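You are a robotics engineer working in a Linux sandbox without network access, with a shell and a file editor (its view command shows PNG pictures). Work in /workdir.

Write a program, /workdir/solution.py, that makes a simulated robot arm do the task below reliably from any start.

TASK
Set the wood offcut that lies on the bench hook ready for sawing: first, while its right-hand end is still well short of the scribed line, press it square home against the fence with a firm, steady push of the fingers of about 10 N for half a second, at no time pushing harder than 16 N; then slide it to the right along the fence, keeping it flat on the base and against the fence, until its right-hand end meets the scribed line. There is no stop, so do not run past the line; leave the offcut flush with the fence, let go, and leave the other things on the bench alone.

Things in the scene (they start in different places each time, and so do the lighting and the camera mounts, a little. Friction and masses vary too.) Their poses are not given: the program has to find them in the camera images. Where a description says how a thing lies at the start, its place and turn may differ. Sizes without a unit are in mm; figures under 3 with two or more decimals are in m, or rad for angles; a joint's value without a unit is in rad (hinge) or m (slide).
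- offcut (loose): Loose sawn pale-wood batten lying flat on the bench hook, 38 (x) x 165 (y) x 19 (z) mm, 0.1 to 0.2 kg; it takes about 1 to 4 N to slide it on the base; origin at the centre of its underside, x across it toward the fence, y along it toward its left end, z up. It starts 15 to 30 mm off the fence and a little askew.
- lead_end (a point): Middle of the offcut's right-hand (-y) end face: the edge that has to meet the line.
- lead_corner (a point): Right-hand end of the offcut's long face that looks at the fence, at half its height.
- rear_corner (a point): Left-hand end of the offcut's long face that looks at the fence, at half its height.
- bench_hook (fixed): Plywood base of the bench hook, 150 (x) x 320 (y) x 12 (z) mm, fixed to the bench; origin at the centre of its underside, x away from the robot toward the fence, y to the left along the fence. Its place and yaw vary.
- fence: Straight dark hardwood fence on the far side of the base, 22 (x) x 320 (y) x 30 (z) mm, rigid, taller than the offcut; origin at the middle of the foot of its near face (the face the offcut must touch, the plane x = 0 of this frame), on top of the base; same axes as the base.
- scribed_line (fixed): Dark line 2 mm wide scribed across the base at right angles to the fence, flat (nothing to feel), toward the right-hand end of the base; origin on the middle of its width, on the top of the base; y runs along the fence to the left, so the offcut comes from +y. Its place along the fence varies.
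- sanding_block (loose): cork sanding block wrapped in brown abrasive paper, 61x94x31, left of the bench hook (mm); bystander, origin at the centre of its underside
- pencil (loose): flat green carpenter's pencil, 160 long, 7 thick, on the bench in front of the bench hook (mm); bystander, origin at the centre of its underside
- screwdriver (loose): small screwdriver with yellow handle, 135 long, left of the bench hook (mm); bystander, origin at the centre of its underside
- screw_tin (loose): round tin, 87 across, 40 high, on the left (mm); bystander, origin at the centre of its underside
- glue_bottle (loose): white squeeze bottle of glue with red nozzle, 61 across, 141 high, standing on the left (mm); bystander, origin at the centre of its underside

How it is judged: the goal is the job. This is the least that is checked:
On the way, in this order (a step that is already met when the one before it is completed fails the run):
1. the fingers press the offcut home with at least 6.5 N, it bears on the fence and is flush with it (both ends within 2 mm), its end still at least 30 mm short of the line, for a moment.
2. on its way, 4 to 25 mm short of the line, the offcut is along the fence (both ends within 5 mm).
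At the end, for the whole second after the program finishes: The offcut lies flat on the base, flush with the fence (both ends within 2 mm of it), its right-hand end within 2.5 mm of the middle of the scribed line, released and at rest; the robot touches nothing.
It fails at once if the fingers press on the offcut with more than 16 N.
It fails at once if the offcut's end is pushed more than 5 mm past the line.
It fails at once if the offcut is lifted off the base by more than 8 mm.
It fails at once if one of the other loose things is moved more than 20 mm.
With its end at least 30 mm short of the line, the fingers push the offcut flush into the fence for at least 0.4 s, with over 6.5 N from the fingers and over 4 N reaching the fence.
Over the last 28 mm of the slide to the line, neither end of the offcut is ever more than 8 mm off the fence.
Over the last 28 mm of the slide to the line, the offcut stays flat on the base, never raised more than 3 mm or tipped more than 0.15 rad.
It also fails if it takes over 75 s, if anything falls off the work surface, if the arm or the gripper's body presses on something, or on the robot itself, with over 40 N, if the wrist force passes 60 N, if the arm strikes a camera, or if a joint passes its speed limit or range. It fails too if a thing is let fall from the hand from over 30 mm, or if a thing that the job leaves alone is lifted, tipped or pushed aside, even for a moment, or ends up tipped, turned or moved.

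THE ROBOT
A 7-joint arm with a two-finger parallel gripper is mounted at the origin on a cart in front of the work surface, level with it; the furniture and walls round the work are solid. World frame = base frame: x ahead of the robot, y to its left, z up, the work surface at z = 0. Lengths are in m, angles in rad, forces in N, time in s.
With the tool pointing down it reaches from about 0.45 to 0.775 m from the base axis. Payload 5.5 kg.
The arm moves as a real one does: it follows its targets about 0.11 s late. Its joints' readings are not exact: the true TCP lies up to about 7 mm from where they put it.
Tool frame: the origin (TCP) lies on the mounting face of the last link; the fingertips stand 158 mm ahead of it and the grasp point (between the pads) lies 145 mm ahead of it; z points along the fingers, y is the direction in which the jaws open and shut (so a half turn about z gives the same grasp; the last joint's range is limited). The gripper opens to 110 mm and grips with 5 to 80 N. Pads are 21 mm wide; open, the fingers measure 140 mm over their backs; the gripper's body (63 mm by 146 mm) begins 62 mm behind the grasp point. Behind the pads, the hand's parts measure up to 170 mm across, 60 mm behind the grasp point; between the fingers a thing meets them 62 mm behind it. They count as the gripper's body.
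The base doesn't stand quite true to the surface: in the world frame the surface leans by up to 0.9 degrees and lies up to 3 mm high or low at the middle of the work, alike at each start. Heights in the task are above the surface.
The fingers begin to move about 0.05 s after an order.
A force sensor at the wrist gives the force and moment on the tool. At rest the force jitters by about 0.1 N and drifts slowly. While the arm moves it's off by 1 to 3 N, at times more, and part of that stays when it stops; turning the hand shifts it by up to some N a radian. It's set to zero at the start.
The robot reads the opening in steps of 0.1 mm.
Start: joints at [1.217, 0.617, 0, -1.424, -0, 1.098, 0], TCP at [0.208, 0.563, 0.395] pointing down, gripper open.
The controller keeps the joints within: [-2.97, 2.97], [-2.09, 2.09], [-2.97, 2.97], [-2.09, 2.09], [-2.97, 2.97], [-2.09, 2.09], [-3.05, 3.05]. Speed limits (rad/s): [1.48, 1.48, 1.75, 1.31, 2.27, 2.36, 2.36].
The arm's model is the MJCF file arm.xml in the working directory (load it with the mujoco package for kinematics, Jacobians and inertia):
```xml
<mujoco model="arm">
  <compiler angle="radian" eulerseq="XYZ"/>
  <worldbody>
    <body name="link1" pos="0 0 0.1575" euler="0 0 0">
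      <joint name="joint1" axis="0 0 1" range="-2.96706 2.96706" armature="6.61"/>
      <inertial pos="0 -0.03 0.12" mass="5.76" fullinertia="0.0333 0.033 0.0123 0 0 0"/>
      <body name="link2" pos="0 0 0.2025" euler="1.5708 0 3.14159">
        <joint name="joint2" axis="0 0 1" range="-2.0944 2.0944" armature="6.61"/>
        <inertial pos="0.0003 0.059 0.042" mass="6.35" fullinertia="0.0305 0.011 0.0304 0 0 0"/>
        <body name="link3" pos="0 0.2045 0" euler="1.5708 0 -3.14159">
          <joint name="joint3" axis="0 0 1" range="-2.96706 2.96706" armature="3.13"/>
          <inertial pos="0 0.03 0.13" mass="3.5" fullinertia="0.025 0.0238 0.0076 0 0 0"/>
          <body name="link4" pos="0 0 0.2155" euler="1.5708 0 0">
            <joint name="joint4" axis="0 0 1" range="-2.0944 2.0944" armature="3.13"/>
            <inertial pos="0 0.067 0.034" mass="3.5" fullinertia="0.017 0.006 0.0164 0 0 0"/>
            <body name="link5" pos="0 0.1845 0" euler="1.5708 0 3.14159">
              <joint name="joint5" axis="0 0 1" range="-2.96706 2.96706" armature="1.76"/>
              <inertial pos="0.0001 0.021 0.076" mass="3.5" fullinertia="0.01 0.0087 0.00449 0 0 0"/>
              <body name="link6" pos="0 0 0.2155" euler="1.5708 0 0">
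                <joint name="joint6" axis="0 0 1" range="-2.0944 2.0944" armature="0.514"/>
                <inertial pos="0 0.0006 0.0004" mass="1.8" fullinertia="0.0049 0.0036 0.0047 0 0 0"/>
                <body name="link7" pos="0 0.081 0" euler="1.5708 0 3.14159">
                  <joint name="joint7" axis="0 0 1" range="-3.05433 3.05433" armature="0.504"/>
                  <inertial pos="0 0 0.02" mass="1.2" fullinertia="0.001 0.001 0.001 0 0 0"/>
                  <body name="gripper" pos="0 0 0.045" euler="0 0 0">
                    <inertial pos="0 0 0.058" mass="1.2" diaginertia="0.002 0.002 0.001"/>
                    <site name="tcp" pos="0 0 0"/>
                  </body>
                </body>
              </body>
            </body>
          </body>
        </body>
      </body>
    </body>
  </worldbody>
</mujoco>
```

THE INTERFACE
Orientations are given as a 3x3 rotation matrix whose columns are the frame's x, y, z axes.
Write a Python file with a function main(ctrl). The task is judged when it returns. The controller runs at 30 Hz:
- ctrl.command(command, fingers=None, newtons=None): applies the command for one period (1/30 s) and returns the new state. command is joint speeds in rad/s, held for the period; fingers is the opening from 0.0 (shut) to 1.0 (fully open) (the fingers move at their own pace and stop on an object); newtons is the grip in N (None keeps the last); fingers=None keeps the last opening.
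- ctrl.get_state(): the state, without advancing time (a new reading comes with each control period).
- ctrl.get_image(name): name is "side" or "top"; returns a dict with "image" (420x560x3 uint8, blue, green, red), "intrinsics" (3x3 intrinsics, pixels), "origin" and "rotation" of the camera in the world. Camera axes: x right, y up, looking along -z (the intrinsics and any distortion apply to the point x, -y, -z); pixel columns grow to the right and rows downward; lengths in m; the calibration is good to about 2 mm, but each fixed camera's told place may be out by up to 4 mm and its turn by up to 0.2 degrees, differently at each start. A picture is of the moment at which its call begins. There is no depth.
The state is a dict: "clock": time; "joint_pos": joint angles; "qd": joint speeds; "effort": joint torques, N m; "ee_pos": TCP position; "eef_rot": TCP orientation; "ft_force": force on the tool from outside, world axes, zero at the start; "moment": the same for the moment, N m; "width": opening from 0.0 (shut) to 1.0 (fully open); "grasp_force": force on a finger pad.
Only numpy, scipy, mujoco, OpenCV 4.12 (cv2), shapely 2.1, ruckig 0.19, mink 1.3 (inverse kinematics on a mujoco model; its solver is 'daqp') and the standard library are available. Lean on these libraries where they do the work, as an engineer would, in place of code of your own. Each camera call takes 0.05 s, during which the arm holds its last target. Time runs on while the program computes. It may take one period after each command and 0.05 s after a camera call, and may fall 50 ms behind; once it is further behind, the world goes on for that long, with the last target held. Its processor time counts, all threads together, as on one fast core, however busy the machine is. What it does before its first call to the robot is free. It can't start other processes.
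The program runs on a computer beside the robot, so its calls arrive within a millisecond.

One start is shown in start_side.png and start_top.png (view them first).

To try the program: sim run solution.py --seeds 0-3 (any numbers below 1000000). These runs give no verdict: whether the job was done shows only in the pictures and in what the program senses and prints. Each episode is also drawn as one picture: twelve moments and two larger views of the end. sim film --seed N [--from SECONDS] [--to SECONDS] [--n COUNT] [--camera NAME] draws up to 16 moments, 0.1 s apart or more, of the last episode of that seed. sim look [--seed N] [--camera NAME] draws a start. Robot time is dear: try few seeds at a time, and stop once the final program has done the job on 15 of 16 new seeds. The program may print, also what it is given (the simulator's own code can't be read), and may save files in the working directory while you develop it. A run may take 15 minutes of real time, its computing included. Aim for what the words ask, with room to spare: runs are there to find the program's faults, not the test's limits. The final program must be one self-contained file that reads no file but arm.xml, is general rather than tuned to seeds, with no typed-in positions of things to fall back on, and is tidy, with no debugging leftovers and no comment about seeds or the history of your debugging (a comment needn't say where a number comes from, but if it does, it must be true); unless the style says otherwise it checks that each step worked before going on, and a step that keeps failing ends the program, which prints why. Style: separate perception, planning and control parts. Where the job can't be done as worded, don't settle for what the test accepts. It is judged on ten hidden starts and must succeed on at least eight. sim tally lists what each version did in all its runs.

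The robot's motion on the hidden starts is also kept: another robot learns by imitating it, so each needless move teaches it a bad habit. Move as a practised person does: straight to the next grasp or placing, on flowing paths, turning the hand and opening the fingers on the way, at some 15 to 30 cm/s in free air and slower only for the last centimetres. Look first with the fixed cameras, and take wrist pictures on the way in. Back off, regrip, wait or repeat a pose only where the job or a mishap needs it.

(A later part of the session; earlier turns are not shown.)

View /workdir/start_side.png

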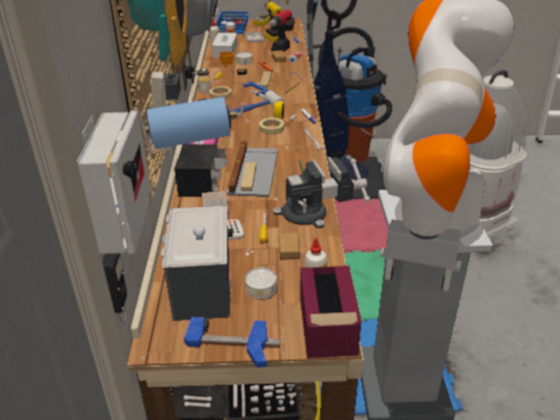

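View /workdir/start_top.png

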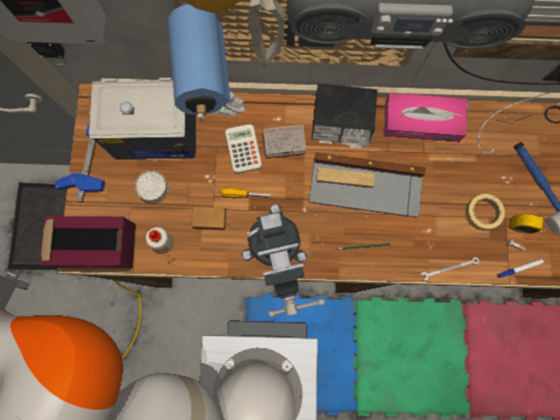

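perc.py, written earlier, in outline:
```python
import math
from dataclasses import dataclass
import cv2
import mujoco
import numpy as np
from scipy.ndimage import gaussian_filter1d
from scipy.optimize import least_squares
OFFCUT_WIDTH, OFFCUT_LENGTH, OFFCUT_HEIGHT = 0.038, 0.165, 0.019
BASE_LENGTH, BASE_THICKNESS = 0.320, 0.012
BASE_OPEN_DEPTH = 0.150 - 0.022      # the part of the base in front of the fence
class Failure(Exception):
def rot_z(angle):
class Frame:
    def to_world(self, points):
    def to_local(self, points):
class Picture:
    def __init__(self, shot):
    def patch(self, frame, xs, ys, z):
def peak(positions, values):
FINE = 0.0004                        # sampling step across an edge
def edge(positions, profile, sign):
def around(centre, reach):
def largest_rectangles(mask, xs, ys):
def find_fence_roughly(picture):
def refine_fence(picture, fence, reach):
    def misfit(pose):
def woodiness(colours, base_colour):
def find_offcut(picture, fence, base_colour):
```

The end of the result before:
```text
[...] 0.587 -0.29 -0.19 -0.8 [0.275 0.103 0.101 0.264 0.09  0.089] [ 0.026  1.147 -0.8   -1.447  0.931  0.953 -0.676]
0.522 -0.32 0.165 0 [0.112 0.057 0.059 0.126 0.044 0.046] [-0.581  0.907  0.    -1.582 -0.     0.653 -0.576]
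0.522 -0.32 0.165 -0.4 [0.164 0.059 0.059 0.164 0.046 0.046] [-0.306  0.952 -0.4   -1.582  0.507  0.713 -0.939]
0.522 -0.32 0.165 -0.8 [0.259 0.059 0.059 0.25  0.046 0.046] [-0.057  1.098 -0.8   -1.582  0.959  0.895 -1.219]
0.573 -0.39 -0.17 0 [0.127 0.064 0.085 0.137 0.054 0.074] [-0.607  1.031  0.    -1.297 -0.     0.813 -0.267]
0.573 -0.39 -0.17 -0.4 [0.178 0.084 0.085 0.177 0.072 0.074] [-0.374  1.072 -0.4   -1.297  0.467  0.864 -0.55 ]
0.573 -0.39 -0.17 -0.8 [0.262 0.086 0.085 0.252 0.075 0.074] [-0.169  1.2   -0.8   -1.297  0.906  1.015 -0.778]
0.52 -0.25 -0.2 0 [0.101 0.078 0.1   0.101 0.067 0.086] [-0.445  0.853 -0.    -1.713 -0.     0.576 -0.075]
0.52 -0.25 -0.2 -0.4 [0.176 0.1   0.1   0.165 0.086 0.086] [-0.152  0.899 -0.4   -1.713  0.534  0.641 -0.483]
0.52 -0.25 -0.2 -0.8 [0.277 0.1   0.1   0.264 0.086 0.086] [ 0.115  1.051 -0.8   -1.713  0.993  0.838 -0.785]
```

```bash
cd /workdir; sed -e 's/^BASE_OPEN_DEPTH.*/BASE_OPEN_DEPTH = 0.122/' -e '/global D/d' perc.py > exp.py; cat >> exp.py <<'E'

import mink, ruckig, pickle, time
from scipy.interpolate import BSpline
from scipy.spatial.transform import Rotation, Slerp
DT=1/30; TIP=.158
LOG=[];PICS=[]
class Arm:
    def __init__(s,ctrl):
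        s.ctrl=ctrl
        s.model=mujoco.MjModel.from_xml_path('arm.xml'); s.conf=mink.Configuration(s.model)
        s.task=mink.FrameTask('tcp','site',1.,1.); s.post=mink.PostureTask(s.model,[0,0,.1,0,0,0,0])
        s.state=ctrl.get_state(); s.conf.update(np.array(s.state['joint_pos'])); s.R=s.state['eef_rot']; s.tag=''; s.sw=0
    def tip(s): return s.state['ee_pos']+TIP*s.state['eef_rot'][:,2]
    def step(s,p,R=None,sw=None,fingers=None):
        if R is not None: s.R=R
        if sw is not None: s.sw=sw
        q0=s.conf.q
        s.task.set_target(mink.SE3.from_rotation_and_translation(mink.SO3.from_matrix(s.R),p-TIP*s.R[:,2]))
        s.post.set_target(np.array([0,0,s.sw,0,0,0,0.]))
        for _ in range(3): s.conf.integrate_inplace(mink.solve_ik(s.conf,[s.task,s.post],DT,'daqp',damping=1e-8),DT)
        s.state=s.ctrl.command((s.conf.q-q0)/DT,fingers=fingers); s.p=p.copy()
        LOG.append(dict(s.state,tag=s.tag,p=p.copy(),tip=s.tip(),qt=s.conf.q))
def main(ctrl):
    try: run(ctrl)
    finally: pickle.dump((LOG,PICS,G),open('log.pkl','wb'))
G={}
def run(ctrl):
    arm=Arm(ctrl)
    p=Picture(ctrl.get_image('top'))
    fe=find_fence_roughly(p); fe=refine_fence(p,fe,.012); fe=refine_fence(p,fe,.006)
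    bc=np.median(p.patch(fe,np.arange(-.12,-.08,.004),np.arange(-.15,.15,.004),0).reshape(-1,3),axis=0)
    o=find_offcut(p,fe,bc); l=find_line(p,fe,o.origin[1]-.1)
    G.update(o=fe.origin,yaw=fe.yaw,line=l,bc=bc)
    W=.097;TH=.17;LEAN=.19
    Rl=rot_z(-TH)@Rotation.from_rotvec([0,LEAN,0]).as_matrix()@np.diag([-1,1,-1])
    R=rot_z(fe.yaw)@Rl
    B=rot_z(-TH)@[.0105+.002,-W/2,0]
    hover=o.to_world([-.019-.012,0,.014])-B
    p0=arm.tip(); h=fe.to_world(hover); ab=np.r_[h[:2],p0[2]]
    mid=(p0+ab)/2; mid[:2]*=.49/np.linalg.norm(mid[:2])
    C=np.array([p0,mid,ab+.15*(mid-ab),ab,(ab+h)/2,h])
    sp=BSpline([0,0,0,0,1/3,2/3,1,1,1,1],C,3); u=np.linspace(0,1,600); P=sp(u); S=np.r_[0,np.cumsum(np.linalg.norm(np.diff(P,axis=0),axis=1))]
    otg=ruckig.Ruckig(1); i=ruckig.InputParameter(1); T=ruckig.Trajectory(1)
    i.current_position=[0];i.target_position=[S[-1]];i.target_velocity=[.01];i.max_velocity=[.3];i.max_acceleration=[.5];i.max_jerk=[2]
    otg.calculate(i,T); sl=Slerp([0,1],Rotation.from_matrix([arm.R,R]))
    arm.tag='go'
    for t in np.arange(DT,T.duration,DT):
        s=T.at_time(t)[0][0]; a=min(s/S[-1]/.9,1); a=a*a*(3-2*a)
        arm.step(sp(np.interp(s,S,u)),sl(a).as_matrix(),-.5*a,W/.11)
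    Rf=rot_z(fe.yaw); F=lambda:arm.state['ft_force']@Rf
    x=fe.to_local(arm.p)
    def mv(v,n,stop=None):
        for k in range(n):
            x[:]+=np.array(v)*DT; arm.step(fe.to_world(x))
            if stop and stop(): break
    def pic(): PICS.append((arm.tag,fe.to_local(arm.tip()),ctrl.get_image('top'),ctrl.get_image('side')))
    arm.tag='down'; mv([0,0,-.01],6); f0=F(); mv([0,0,-.01],60,lambda:F()[2]-f0[2]>3)
    arm.tag='hold'; mv([0,0,0],10)
    arm.tag='up'; x[2]=fe.to_local(arm.tip())[2]; mv([0,0,.015],10); mv([0,0,0],10); f0=F(); pic()
    arm.tag='push'; xh=-.038-B[0]
    mv([.02,0,0],int((xh-.009-x[0])/.02/DT)); mv([.004,0,0],150,lambda:F()[0]-f0[0]<-5)
    arm.tag='press'
    for k in range(60): mv([.0005*(10+F()[0]-f0[0]),0,0],1)
    pic()
    arm.tag='ease'
    for k in range(30): mv([.0005*(3+F()[0]-f0[0]),0,0],1)
    arm.tag='slide'
    for k in range(int((o.origin[1]-.0825-l)/.03/DT)): mv([.0005*(3+F()[0]-f0[0]),-.03,0],1)
    arm.tag='stop'; mv([0,0,0],15); pic()
    arm.tag='back'; mv([-.01,.01,0],15); mv([0,0,0],10)
E
cat > pl.py <<'E'
import pickle,sys,numpy as np,cv2
from perc import Frame,rot_z
np.set_printoptions(precision=2,suppress=True,linewidth=200)
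L,P,G=pickle.load(open('log.pkl','rb'));fe=Frame(G['o'],G['yaw'])
for i,r in enumerate(L):
    if i%(8 if r['tag']=='go' else 1 if r['tag'] in('hold',) else 3)==0: print(r['tag'],round(r['clock'],2),fe.to_local(r['p'])*1e3,fe.to_local(r['tip'])*1e3,r['ft_force']@rot_z(fe.yaw),round(r['width']*110,1),round(r['grasp_force'],1))
cv2.imwrite('z.png',cv2.vconcat([cv2.resize(cv2.hconcat([p[2]['image'][120:260,280:460],p[3]['image'][80:220,190:370]]),None,fx=4,fy=4,interpolation=cv2.INTER_CUBIC) for p in P]))
E
sim run exp.py --seeds 6; python pl.py
```

View /workdir/z.png

```text
seed 6: ran (18.08 s)
  peaks (forces smoothed over 0.04 s; joint_speed as a share of its limit): {'wrist_N': 36.71, 'joint_speed': 0.37}
seed 6 drawn, picture: /workdir/pics/film_13_6.png
1 run
go 0.08 [-164.67  926.97  225.01] [-164.68  926.98  225.01] [0.07 0.02 0.12] 110.0 0.0
go 0.35 [-160.98  918.81  225.01] [-163.42  923.99  224.94] [0.14 0.86 0.05] 97.0 0.0
go 0.62 [-144.47  881.17  225.01] [-151.88  898.32  225.  ] [0.39 0.62 0.72] 97.0 0.0
go 0.88 [-117.25  814.05  225.01] [-127.56  840.83  225.04] [ 0.64 -0.1   1.03] 97.0 0.0
go 1.15 [-90.4  738.7  225.01] [-99.65 766.76 225.05] [ 3.22 -0.16  1.07] 97.0 0.0
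go 1.42 [-67.58 662.04 225.01] [-75.25 690.57 225.04] [-0.24  0.74  0.42] 97.0 0.0
go 1.68 [-49.63 584.09 225.01] [-55.41 613.08 225.02] [-0.93 -0.62 -0.91] 97.0 0.0
go 1.95 [-37.62 505.02 225.01] [-41.04 534.42 225.04] [ 0.12 -0.12 -1.88] 97.0 0.0
go 2.22 [-32.77 425.2  225.01] [-33.46 454.81 225.01] [ 2.05 -0.63 -2.11] 97.0 0.0
go 2.48 [-36.14 345.31 225.01] [-33.72 374.86 225.  ] [ 0.14 -1.42  1.57] 97.0 0.0
go 2.75 [-47.45 266.14 225.01] [-42.29 295.37 225.  ] [ 0.03 -1.46 -1.2 ] 97.0 0.0
go 3.02 [-61.69 187.42 224.56] [-56.04 216.58 224.92] [-0.47 -0.55 -0.6 ] 97.0 0.0
go 3.28 [-74.75 115.3  202.8 ] [-70.01 138.57 218.19] [-0.48 -2.73  3.01] 97.0 0.0
go 3.55 [-76.99 102.93 124.47] [-76.28 105.01 153.85] [-0.35 -3.62 -1.48] 97.0 0.0
go 3.82 [-77.16 102.01  55.96] [-76.91 102.24  78.63] [ 0.   -2.14 -0.85] 97.0 0.0
go 4.08 [-77.16 101.98  20.73] [-77.18 102.1   30.37] [-0.94 -1.63 -1.19] 97.0 0.0
down 4.38 [-77.16 101.98  13.36] [-77.21 102.01  14.53] [ 0.32 -0.79 -0.13] 97.0 0.0
down 4.48 [-77.16 101.98  12.36] [-77.18 101.99  13.36] [ 0.15 -1.27 -0.37] 97.0 0.0
down 4.58 [-77.16 101.98  11.36] [-77.16 101.98  12.35] [ 0.13 -1.31  0.23] 97.0 0.0
down 4.68 [-77.16 101.98  10.36] [-77.16 101.98  11.35] [-0.29 -1.3   0.1 ] 97.0 0.0
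down 4.78 [-77.16 101.98   9.36] [-77.16 101.98  10.35] [ 0.02 -1.28  0.17] 97.0 0.0
down 4.88 [-77.16 101.98   8.36] [-77.16 101.97   9.35] [ 0.22 -0.79 -0.31] 97.0 0.0
down 4.98 [-77.16 101.98   7.36] [-77.16 101.97   8.35] [-0.   -1.22 -0.45] 97.0 0.0
down 5.08 [-77.16 101.98   6.36] [-77.16 101.98   7.35] [ 0.11 -1.2  -0.21] 97.0 0.0
down 5.18 [-77.16 101.98   5.36] [-77.16 101.98   6.35] [-0.22 -1.28 -0.43] 97.0 0.0
down 5.28 [-77.16 101.98   4.36] [-77.16 101.97   5.35] [ 0.02 -0.93 -0.21] 97.0 0.0
down 5.38 [-77.16 101.98   3.36] [-77.16 101.98   4.35] [ 0.1  -0.95 -0.02] 97.0 0.0
down 5.48 [-77.16 101.98   2.36] [-77.16 101.98   3.34] [ 0.25 -1.23  0.27] 97.0 0.0
down 5.58 [-77.16 101.98   1.36] [-77.16 101.98   2.35] [ 0.28 -1.38  0.41] 97.0 0.0
hold 5.65 [-77.16 101.98   1.03] [-77.13 101.93   1.82] [-1.68  3.01 21.01] 96.9 10.5
hold 5.68 [-77.16 101.98   1.03] [-77.12 101.91   1.71] [-2.89  4.94 29.77] 96.9 14.8
hold 5.72 [-77.16 101.98   1.03] [-77.11 101.9    1.68] [-3.45  5.9  33.22] 96.9 16.5
hold 5.75 [-77.16 101.98   1.03] [-77.1  101.89   1.67] [-3.89  6.32 34.38] 96.9 17.1
hold 5.78 [-77.16 101.98   1.03] [-77.1  101.89   1.66] [-4.05  6.45 34.83] 96.9 17.4
hold 5.82 [-77.16 101.98   1.03] [-77.1  101.89   1.66] [-4.27  6.55 35.04] 96.9 17.5
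hold 5.85 [-77.16 101.98   1.03] [-77.1  101.89   1.66] [-4.33  6.38 35.29] 96.9 17.5
hold 5.88 [-77.16 101.98   1.03] [-77.11 101.89   1.66] [-4.47  6.53 35.34] 96.9 17.6
hold 5.92 [-77.16 101.98   1.03] [-77.12 101.89   1.66] [-4.55  6.55 35.65] 96.9 17.7
hold 5.95 [-77.16 101.98   1.03] [-77.12 101.89   1.67] [-4.54  6.84 35.59] 96.9 17.8
up 5.98 [-77.16 101.98   2.17] [-77.12 101.9    1.67] [-4.44  6.66 35.29] 96.9 17.7
up 6.08 [-77.16 101.98   3.67] [-77.16 101.94   2.38] [-0.12 -0.99  0.41] 96.9 0.0
up 6.18 [-77.16 101.98   5.17] [-77.16 101.97   3.69] [ 0.08 -0.96  0.07] 97.0 0.0
up 6.28 [-77.16 101.98   6.67] [-77.16 101.97   5.19] [ 0.35 -0.87  0.68] 97.0 0.0
up 6.38 [-77.16 101.98   6.67] [-77.15 101.95   6.37] [ 0.16 -0.66  0.28] 97.0 0.0
up 6.48 [-77.16 101.98   6.67] [-77.15 101.97   6.63] [ 0.13 -0.91 -0.23] 97.0 0.0
up 6.58 [-77.16 101.98   6.67] [-77.15 101.98   6.66] [ 0.08 -0.93 -0.3 ] 97.0 0.0
push 6.78 [-75.83 101.98   6.67] [-77.04 102.01   6.67] [-0.3  -0.72  0.02] 97.0 0.0
push 6.88 [-73.83 101.98   6.67] [-75.71 101.98   6.67] [ 0.03 -1.15 -0.18] 97.0 0.0
push 6.98 [-71.83 101.98   6.67] [-73.79 101.97   6.67] [ 0.31 -0.98 -0.03] 97.0 0.0
push 7.08 [-69.83 101.98   6.67] [-71.8  101.97   6.67] [-0.36 -0.82  0.06] 97.0 0.0
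push 7.18 [-67.83 101.98   6.67] [-69.81 101.98   6.66] [ 0.36 -1.16 -0.12] 97.0 0.0
push 7.28 [-65.83 101.98   6.67] [-67.8  101.97   6.67] [ 0.22 -1.25  0.2 ] 97.0 0.0
push 7.38 [-63.83 101.98   6.67] [-65.81 101.97   6.66] [-0.62 -1.03  0.16] 97.0 0.4
push 7.48 [-61.83 101.98   6.67] [-63.84 101.98   6.66] [-0.07 -1.68 -0.18] 97.0 0.2
push 7.58 [-59.83 101.98   6.67] [-61.84 101.98   6.66] [-0.56 -1.68  0.1 ] 97.0 0.2
push 7.68 [-57.83 101.98   6.67] [-59.84 101.98   6.66] [ 0.14 -0.88 -0.01] 97.0 0.2
push 7.78 [-55.83 101.98   6.67] [-57.84 101.98   6.66] [-0.39 -0.69  0.12] 97.0 0.2
push 7.88 [-53.83 101.98   6.67] [-55.84 101.98   6.66] [-0.39 -0.88  0.72] 97.0 0.3
push 7.98 [-51.83 101.98   6.67] [-53.84 101.98   6.66] [-0.58 -1.09  0.32] 97.0 0.3
push 8.08 [-50.9  101.98   6.67] [-51.92 101.98   6.67] [-0.18 -1.35  0.03] 97.0 0.3
push 8.18 [-50.5  101.98   6.67] [-51.   101.98   6.67] [-0.55 -1.1   0.47] 97.0 0.3
push 8.28 [-50.1  101.98   6.67] [-50.54 101.96   6.67] [-0.78 -1.2   0.4 ] 97.0 0.4
push 8.38 [-49.7  101.98   6.67] [-50.14 101.96   6.67] [-0.82 -1.25  0.43] 97.0 0.4
push 8.48 [-49.3  101.98   6.67] [-49.74 101.96   6.67] [-0.62 -1.15  0.58] 97.0 0.4
push 8.58 [-48.9  101.98   6.67] [-49.34 101.95   6.67] [-0.58 -1.    0.65] 97.0 0.4
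push 8.68 [-48.5  101.98   6.67] [-48.94 101.96   6.67] [-0.65 -0.97  0.75] 97.0 0.4
push 8.78 [-48.1  101.98   6.67] [-48.54 101.96   6.67] [-0.52 -1.    0.65] 97.0 0.4
push 8.88 [-47.7  101.98   6.67] [-48.13 101.95   6.67] [-0.81 -1.    0.55] 97.0 0.4
push 8.98 [-47.3  101.98   6.67] [-47.73 101.96   6.67] [-0.59 -0.91  0.7 ] 97.0 0.4
push 9.08 [-46.9  101.98   6.67] [-47.33 101.95   6.67] [-0.35 -0.96  0.59] 97.0 0.4
push 9.18 [-46.5  101.98   6.67] [-46.94 101.95   6.67] [-0.53 -1.32  0.61] 97.0 0.4
push 9.28 [-46.1  101.98   6.67] [-46.54 101.95   6.67] [-0.72 -1.31  0.28] 97.0 0.4
push 9.38 [-45.7  101.98   6.67] [-46.13 101.96   6.67] [-0.4  -1.59  0.2 ] 97.0 0.4
push 9.48 [-45.3  101.98   6.67] [-45.73 101.95   6.68] [-0.35 -1.36  0.22] 97.0 0.4
push 9.58 [-44.9  101.98   6.67] [-45.35 101.95   6.67] [-1.2  -1.59  0.7 ] 97.0 0.9
push 9.68 [-44.5  101.98   6.67] [-45.13 101.95   6.67] [-4.1  -1.66  1.54] 97.0 2.3
press 9.78 [-44.23 101.98   6.67] [-44.97 101.95   6.65] [-6.92 -1.8   2.48] 97.0 3.8
press 9.88 [-44.12 101.98   6.67] [-44.88 101.95   6.64] [-8.52 -1.83  3.06] 97.0 4.6
press 9.98 [-44.07 101.98   6.67] [-44.85 101.95   6.64] [-9.36 -1.75  3.22] 97.0 5.0
press 10.08 [-44.05 101.98   6.67] [-44.83 101.95   6.64] [-9.63 -1.65  3.62] 97.0 5.2
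press 10.18 [-44.04 101.98   6.67] [-44.82 101.95   6.64] [-9.81 -1.56  3.59] 97.0 5.3
press 10.28 [-44.04 101.98   6.67] [-44.82 101.95   6.64] [-9.9  -1.73  3.71] 97.0 5.3
press 10.38 [-44.05 101.98   6.67] [-44.82 101.95   6.64] [-9.94 -1.62  3.57] 97.0 5.3
press 10.48 [-44.05 101.98   6.67] [-44.82 101.95   6.64] [-9.78 -1.58  3.65] 97.0 5.3
press 10.58 [-44.05 101.98   6.67] [-44.83 101.95   6.64] [-9.79 -1.64  3.66] 97.0 5.3
press 10.68 [-44.05 101.98   6.67] [-44.82 101.95   6.64] [-9.82 -1.67  3.57] 97.0 5.3
press 10.78 [-44.05 101.98   6.67] [-44.82 101.95   6.64] [-9.8  -1.59  3.72] 97.0 5.3
press 10.88 [-44.05 101.98   6.67] [-44.82 101.95   6.64] [-9.76 -1.55  3.58] 97.0 5.3
press 10.98 [-44.05 101.98   6.67] [-44.82 101.95   6.64] [-9.95 -1.51  3.69] 97.0 5.3
press 11.08 [-44.05 101.98   6.67] [-44.82 101.95   6.64] [-9.71 -1.59  3.76] 97.0 5.3
press 11.18 [-44.05 101.98   6.67] [-44.82 101.95   6.64] [-9.85 -1.63  3.52] 97.0 5.2
press 11.28 [-44.05 101.98   6.67] [-44.82 101.95   6.64] [-9.92 -1.53  3.65] 97.0 5.2
press 11.38 [-44.05 101.98   6.67] [-44.82 101.95   6.64] [-9.76 -1.59  3.73] 97.0 5.2
press 11.48 [-44.05 101.98   6.67] [-44.82 101.95   6.64] [-9.79 -1.68  3.64] 97.0 5.2
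press 11.58 [-44.05 101.98   6.67] [-44.82 101.95   6.64] [-9.73 -1.71  3.64] 97.0 5.2
press 11.68 [-44.05 101.98   6.67] [-44.82 101.95   6.64] [-9.77 -1.58  3.57] 97.0 5.3
ease 11.88 [-44.28 101.98   6.67] [-44.84 101.94   6.64] [-9.49 -1.52  3.67] 97.0 5.1
ease 11.98 [-44.57 101.98   6.67] [-44.95 101.88   6.64] [-7.38 -2.05  2.81] 97.0 3.9
ease 12.08 [-44.77 101.98   6.67] [-45.05 101.89   6.65] [-5.64 -2.04  2.02] 97.0 3.0
ease 12.18 [-44.88 101.98   6.67] [-45.13 101.89   6.66] [-4.31 -2.06  1.55] 97.0 2.3
ease 12.28 [-44.95 101.98   6.67] [-45.18 101.9    6.67] [-3.71 -2.16  1.14] 97.0 2.0
ease 12.38 [-44.98 101.98   6.67] [-45.21 101.9    6.67] [-3.42 -2.19  1.26] 97.0 1.8
ease 12.48 [-45.01 101.98   6.67] [-45.23 101.92   6.67] [-3.12 -1.93  1.29] 97.0 1.7
ease 12.58 [-45.03 101.98   6.67] [-45.25 101.91   6.67] [-3.11 -1.99  1.21] 97.0 1.7
ease 12.68 [-45.04 101.98   6.67] [-45.26 101.92   6.66] [-2.87 -1.89  1.08] 97.0 1.6
ease 12.78 [-45.04 101.98   6.67] [-45.26 101.92   6.67] [-2.92 -1.94  1.14] 97.0 1.6
slide 12.88 [-45.05  99.98   6.67] [-45.26 101.79   6.66] [-3.3   0.32  1.82] 97.0 1.7
slide 12.98 [-45.06  96.98   6.67] [-45.27  99.97   6.65] [-3.05  0.78  1.73] 97.0 1.7
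slide 13.08 [-45.06  93.98   6.67] [-45.29  97.07   6.65] [-2.18  0.34  1.47] 97.0 1.7
slide 13.18 [-45.04  90.98   6.67] [-45.3   94.09   6.65] [-2.85  1.18  1.75] 97.0 1.8
slide 13.28 [-45.05  87.98   6.67] [-45.31  91.09   6.65] [-3.22  0.32  1.81] 97.0 1.9
slide 13.38 [-45.07  84.98   6.67] [-45.33  88.1    6.65] [-3.48  0.85  1.93] 97.0 2.0
slide 13.48 [-45.12  81.98   6.67] [-45.34  85.1    6.65] [-3.54  1.52  2.01] 97.0 1.9
slide 13.58 [-45.15  78.98   6.67] [-45.38  82.09   6.65] [-3.25  1.02  1.78] 97.0 1.9
slide 13.68 [-45.16  75.98   6.67] [-45.4   79.09   6.64] [-3.4   0.52  2.06] 97.0 1.8
slide 13.78 [-45.18  72.98   6.67] [-45.42  76.09   6.65] [-3.14  0.88  2.33] 97.0 1.9
slide 13.88 [-45.19  69.98   6.67] [-45.44  73.09   6.65] [-3.24  0.5   2.25] 97.0 1.9
slide 13.98 [-45.22  66.98   6.67] [-45.46  70.09   6.65] [-3.47  1.64  1.58] 97.0 1.9
slide 14.08 [-45.24  63.98   6.67] [-45.48  67.09   6.64] [-3.49  1.09  1.43] 97.0 1.9
slide 14.18 [-45.27  60.98   6.67] [-45.51  64.08   6.65] [-2.94  1.17  2.19] 97.0 1.9
slide 14.28 [-45.29  57.98   6.67] [-45.53  61.09   6.65] [-3.57  1.13  2.18] 97.0 1.9
slide 14.38 [-45.31  54.98   6.67] [-45.55  58.08   6.65] [-3.59  0.91  2.08] 97.0 1.9
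slide 14.48 [-45.35  51.98   6.67] [-45.58  55.08   6.65] [-2.77  1.17  2.1 ] 97.0 1.8
slide 14.58 [-45.37  48.98   6.67] [-45.61  52.08   6.65] [-2.92  0.94  2.23] 97.0 1.8
slide 14.68 [-45.38  45.98   6.67] [-45.62  49.08   6.65] [-2.86  0.48  2.31] 97.0 1.8
slide 14.78 [-45.39  42.98   6.67] [-45.64  46.08   6.65] [-3.5   1.28  1.94] 97.0 1.9
slide 14.88 [-45.43  39.98   6.67] [-45.66  43.08   6.65] [-3.29  1.39  2.2 ] 97.0 1.9
slide 14.98 [-45.46  36.98   6.67] [-45.68  40.08   6.65] [-3.62  1.03  2.15] 97.0 1.8
slide 15.08 [-45.5   33.98   6.67] [-45.72  37.07   6.65] [-3.02  0.86  2.43] 97.0 1.8
slide 15.18 [-45.49  30.98   6.67] [-45.73  34.07   6.65] [-2.78  1.1   1.97] 97.0 1.8
slide 15.28 [-45.49  27.98   6.67] [-45.74  31.08   6.65] [-3.11  1.25  1.73] 97.0 1.9
stop 15.38 [-45.5   25.98   6.67] [-45.76  28.08   6.65] [-3.02  1.62  2.24] 97.0 1.9
stop 15.48 [-45.5   25.98   6.67] [-45.78  26.36   6.65] [-3.19  0.72  1.59] 97.0 1.8
stop 15.58 [-45.5   25.98   6.67] [-45.77  26.13   6.65] [-3.17  1.27  2.07] 97.0 1.9
stop 15.68 [-45.5   25.98   6.67] [-45.77  26.11   6.65] [-3.08  1.18  2.06] 97.0 1.9
stop 15.78 [-45.5   25.98   6.67] [-45.77  26.11   6.65] [-3.11  1.2   2.04] 97.0 1.9
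back 15.98 [-45.83  26.31   6.67] [-45.77  26.11   6.65] [-3.01  1.12  2.03] 97.0 1.9
back 16.08 [-46.83  27.31   6.67] [-46.03  26.42   6.67] [ 0.14 -1.24  0.43] 97.0 0.1
back 16.18 [-47.83  28.31   6.67] [-46.88  27.34   6.66] [ 0.32 -1.21  0.15] 97.0 0.0
back 16.28 [-48.83  29.31   6.67] [-47.85  28.33   6.66] [ 0.18 -1.39 -0.2 ] 97.0 0.0
back 16.38 [-49.83  30.31   6.67] [-48.84  29.32   6.67] [ 0.21 -1.1   0.19] 97.0 0.0
back 16.48 [-50.5   30.98   6.67] [-49.83  30.32   6.66] [ 0.26 -0.74  0.03] 97.0 0.0
back 16.58 [-50.5   30.98   6.67] [-50.38  30.88   6.67] [ 0.28 -0.75 -0.2 ] 97.0 0.0
back 16.68 [-50.5   30.98   6.67] [-50.48  30.97   6.67] [ 0.34 -0.97 -0.02] 97.0 0.0
back 16.78 [-50.5   30.98   6.67] [-50.5   30.98   6.67] [ 0.46 -1.06 -0.2 ] 97.0 0.0
```

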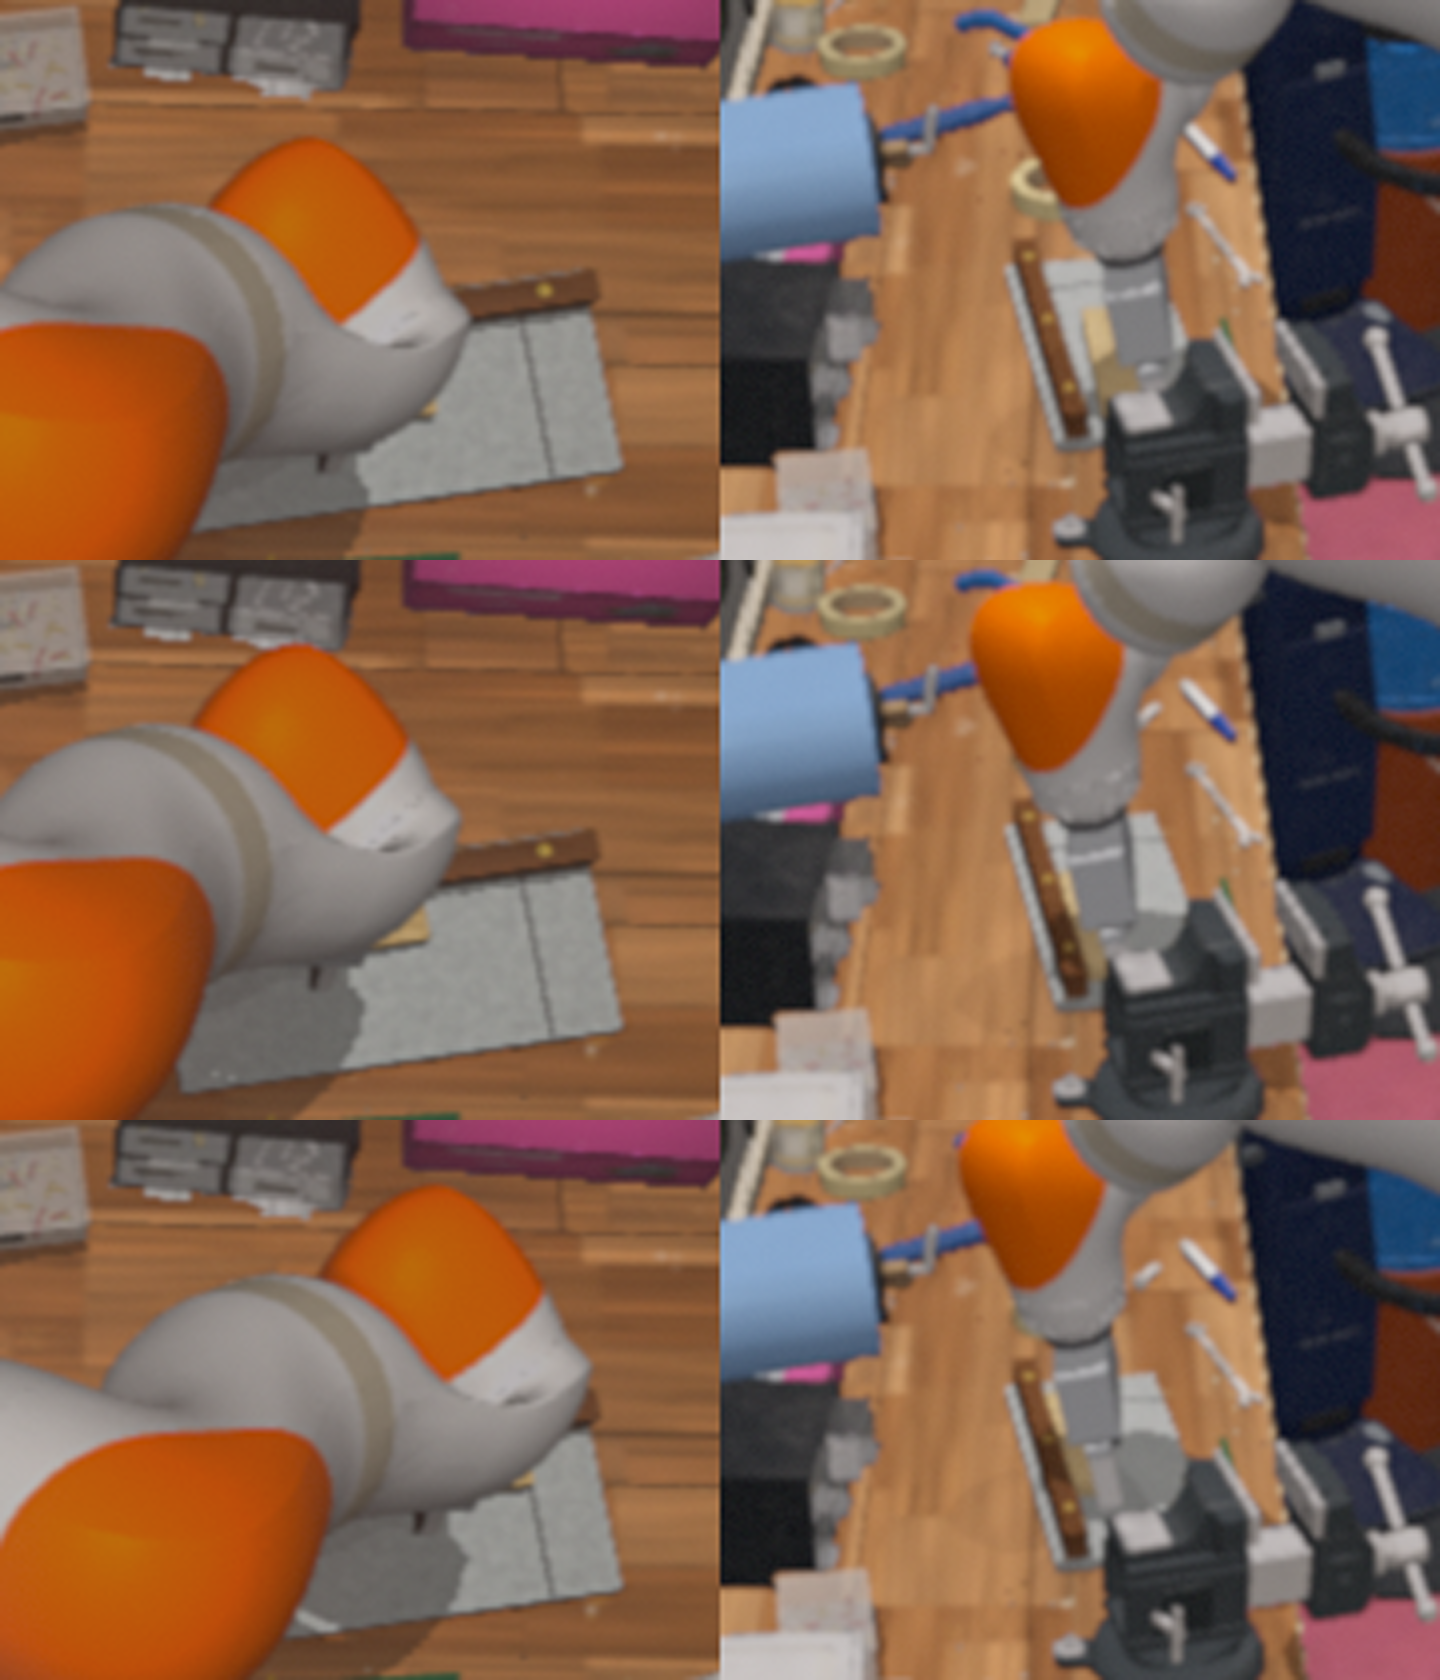

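```bash
cd /workdir; python - <<'E'
s=open('exp.py').read()
i=s.index("    arm.tag='down'")
s=s[:i]+'''    mv([0,0,-.007],100,lambda:arm.state['grasp_force']>.3); z=fe.to_local(arm.tip())[2]
    x[2]=z+.001; mv([0,0,.01],6)
    print('hook',fe.origin.round(3),round(fe.yaw,2),'touch z err mm',round((z-.002)*1e3,1))
'''
s=s.replace('.49/np','.47/np').replace('-.012,0,.014','-.012,0,.012')
open('exp2.py','w').write(s)
E
sim run exp2.py --seeds 1-5 | grep -v drawn
```

View /workdir/pics/film_13_6.png

```text
seed 1: ran (7.08 s)
  peaks (forces smoothed over 0.04 s; joint_speed as a share of its limit): {'wrist_N': 4.73, 'joint_speed': 0.35}
  printed:
    hook [ 0.595 -0.261  0.012] 0.18 touch z err mm 0.8
seed 2: ran (7.18 s)
  peaks (forces smoothed over 0.04 s; joint_speed as a share of its limit): {'wrist_N': 6.89, 'joint_speed': 0.48}
  printed:
    hook [ 0.641 -0.293  0.012] 0.0 touch z err mm 1.0
seed 3: ran (7.15 s)
  peaks (forces smoothed over 0.04 s; joint_speed as a share of its limit): {'wrist_N': 6.43, 'joint_speed': 0.38}
  printed:
    hook [ 0.609 -0.294  0.012] 0.03 touch z err mm 0.7
seed 4: ran (7.45 s)
  peaks (forces smoothed over 0.04 s; joint_speed as a share of its limit): {'wrist_N': 5.37, 'joint_speed': 0.43}
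  printed:
    hook [ 0.573 -0.394  0.012] -0.17 touch z err mm 0.5
seed 5: ran (7.28 s)
  peaks (forces smoothed over 0.04 s; joint_speed as a share of its limit): {'wrist_N': 4.63, 'joint_speed': 0.36}
  printed:
    hook [ 0.541 -0.325  0.012] -0.09 touch z err mm 0.4
5 run
```

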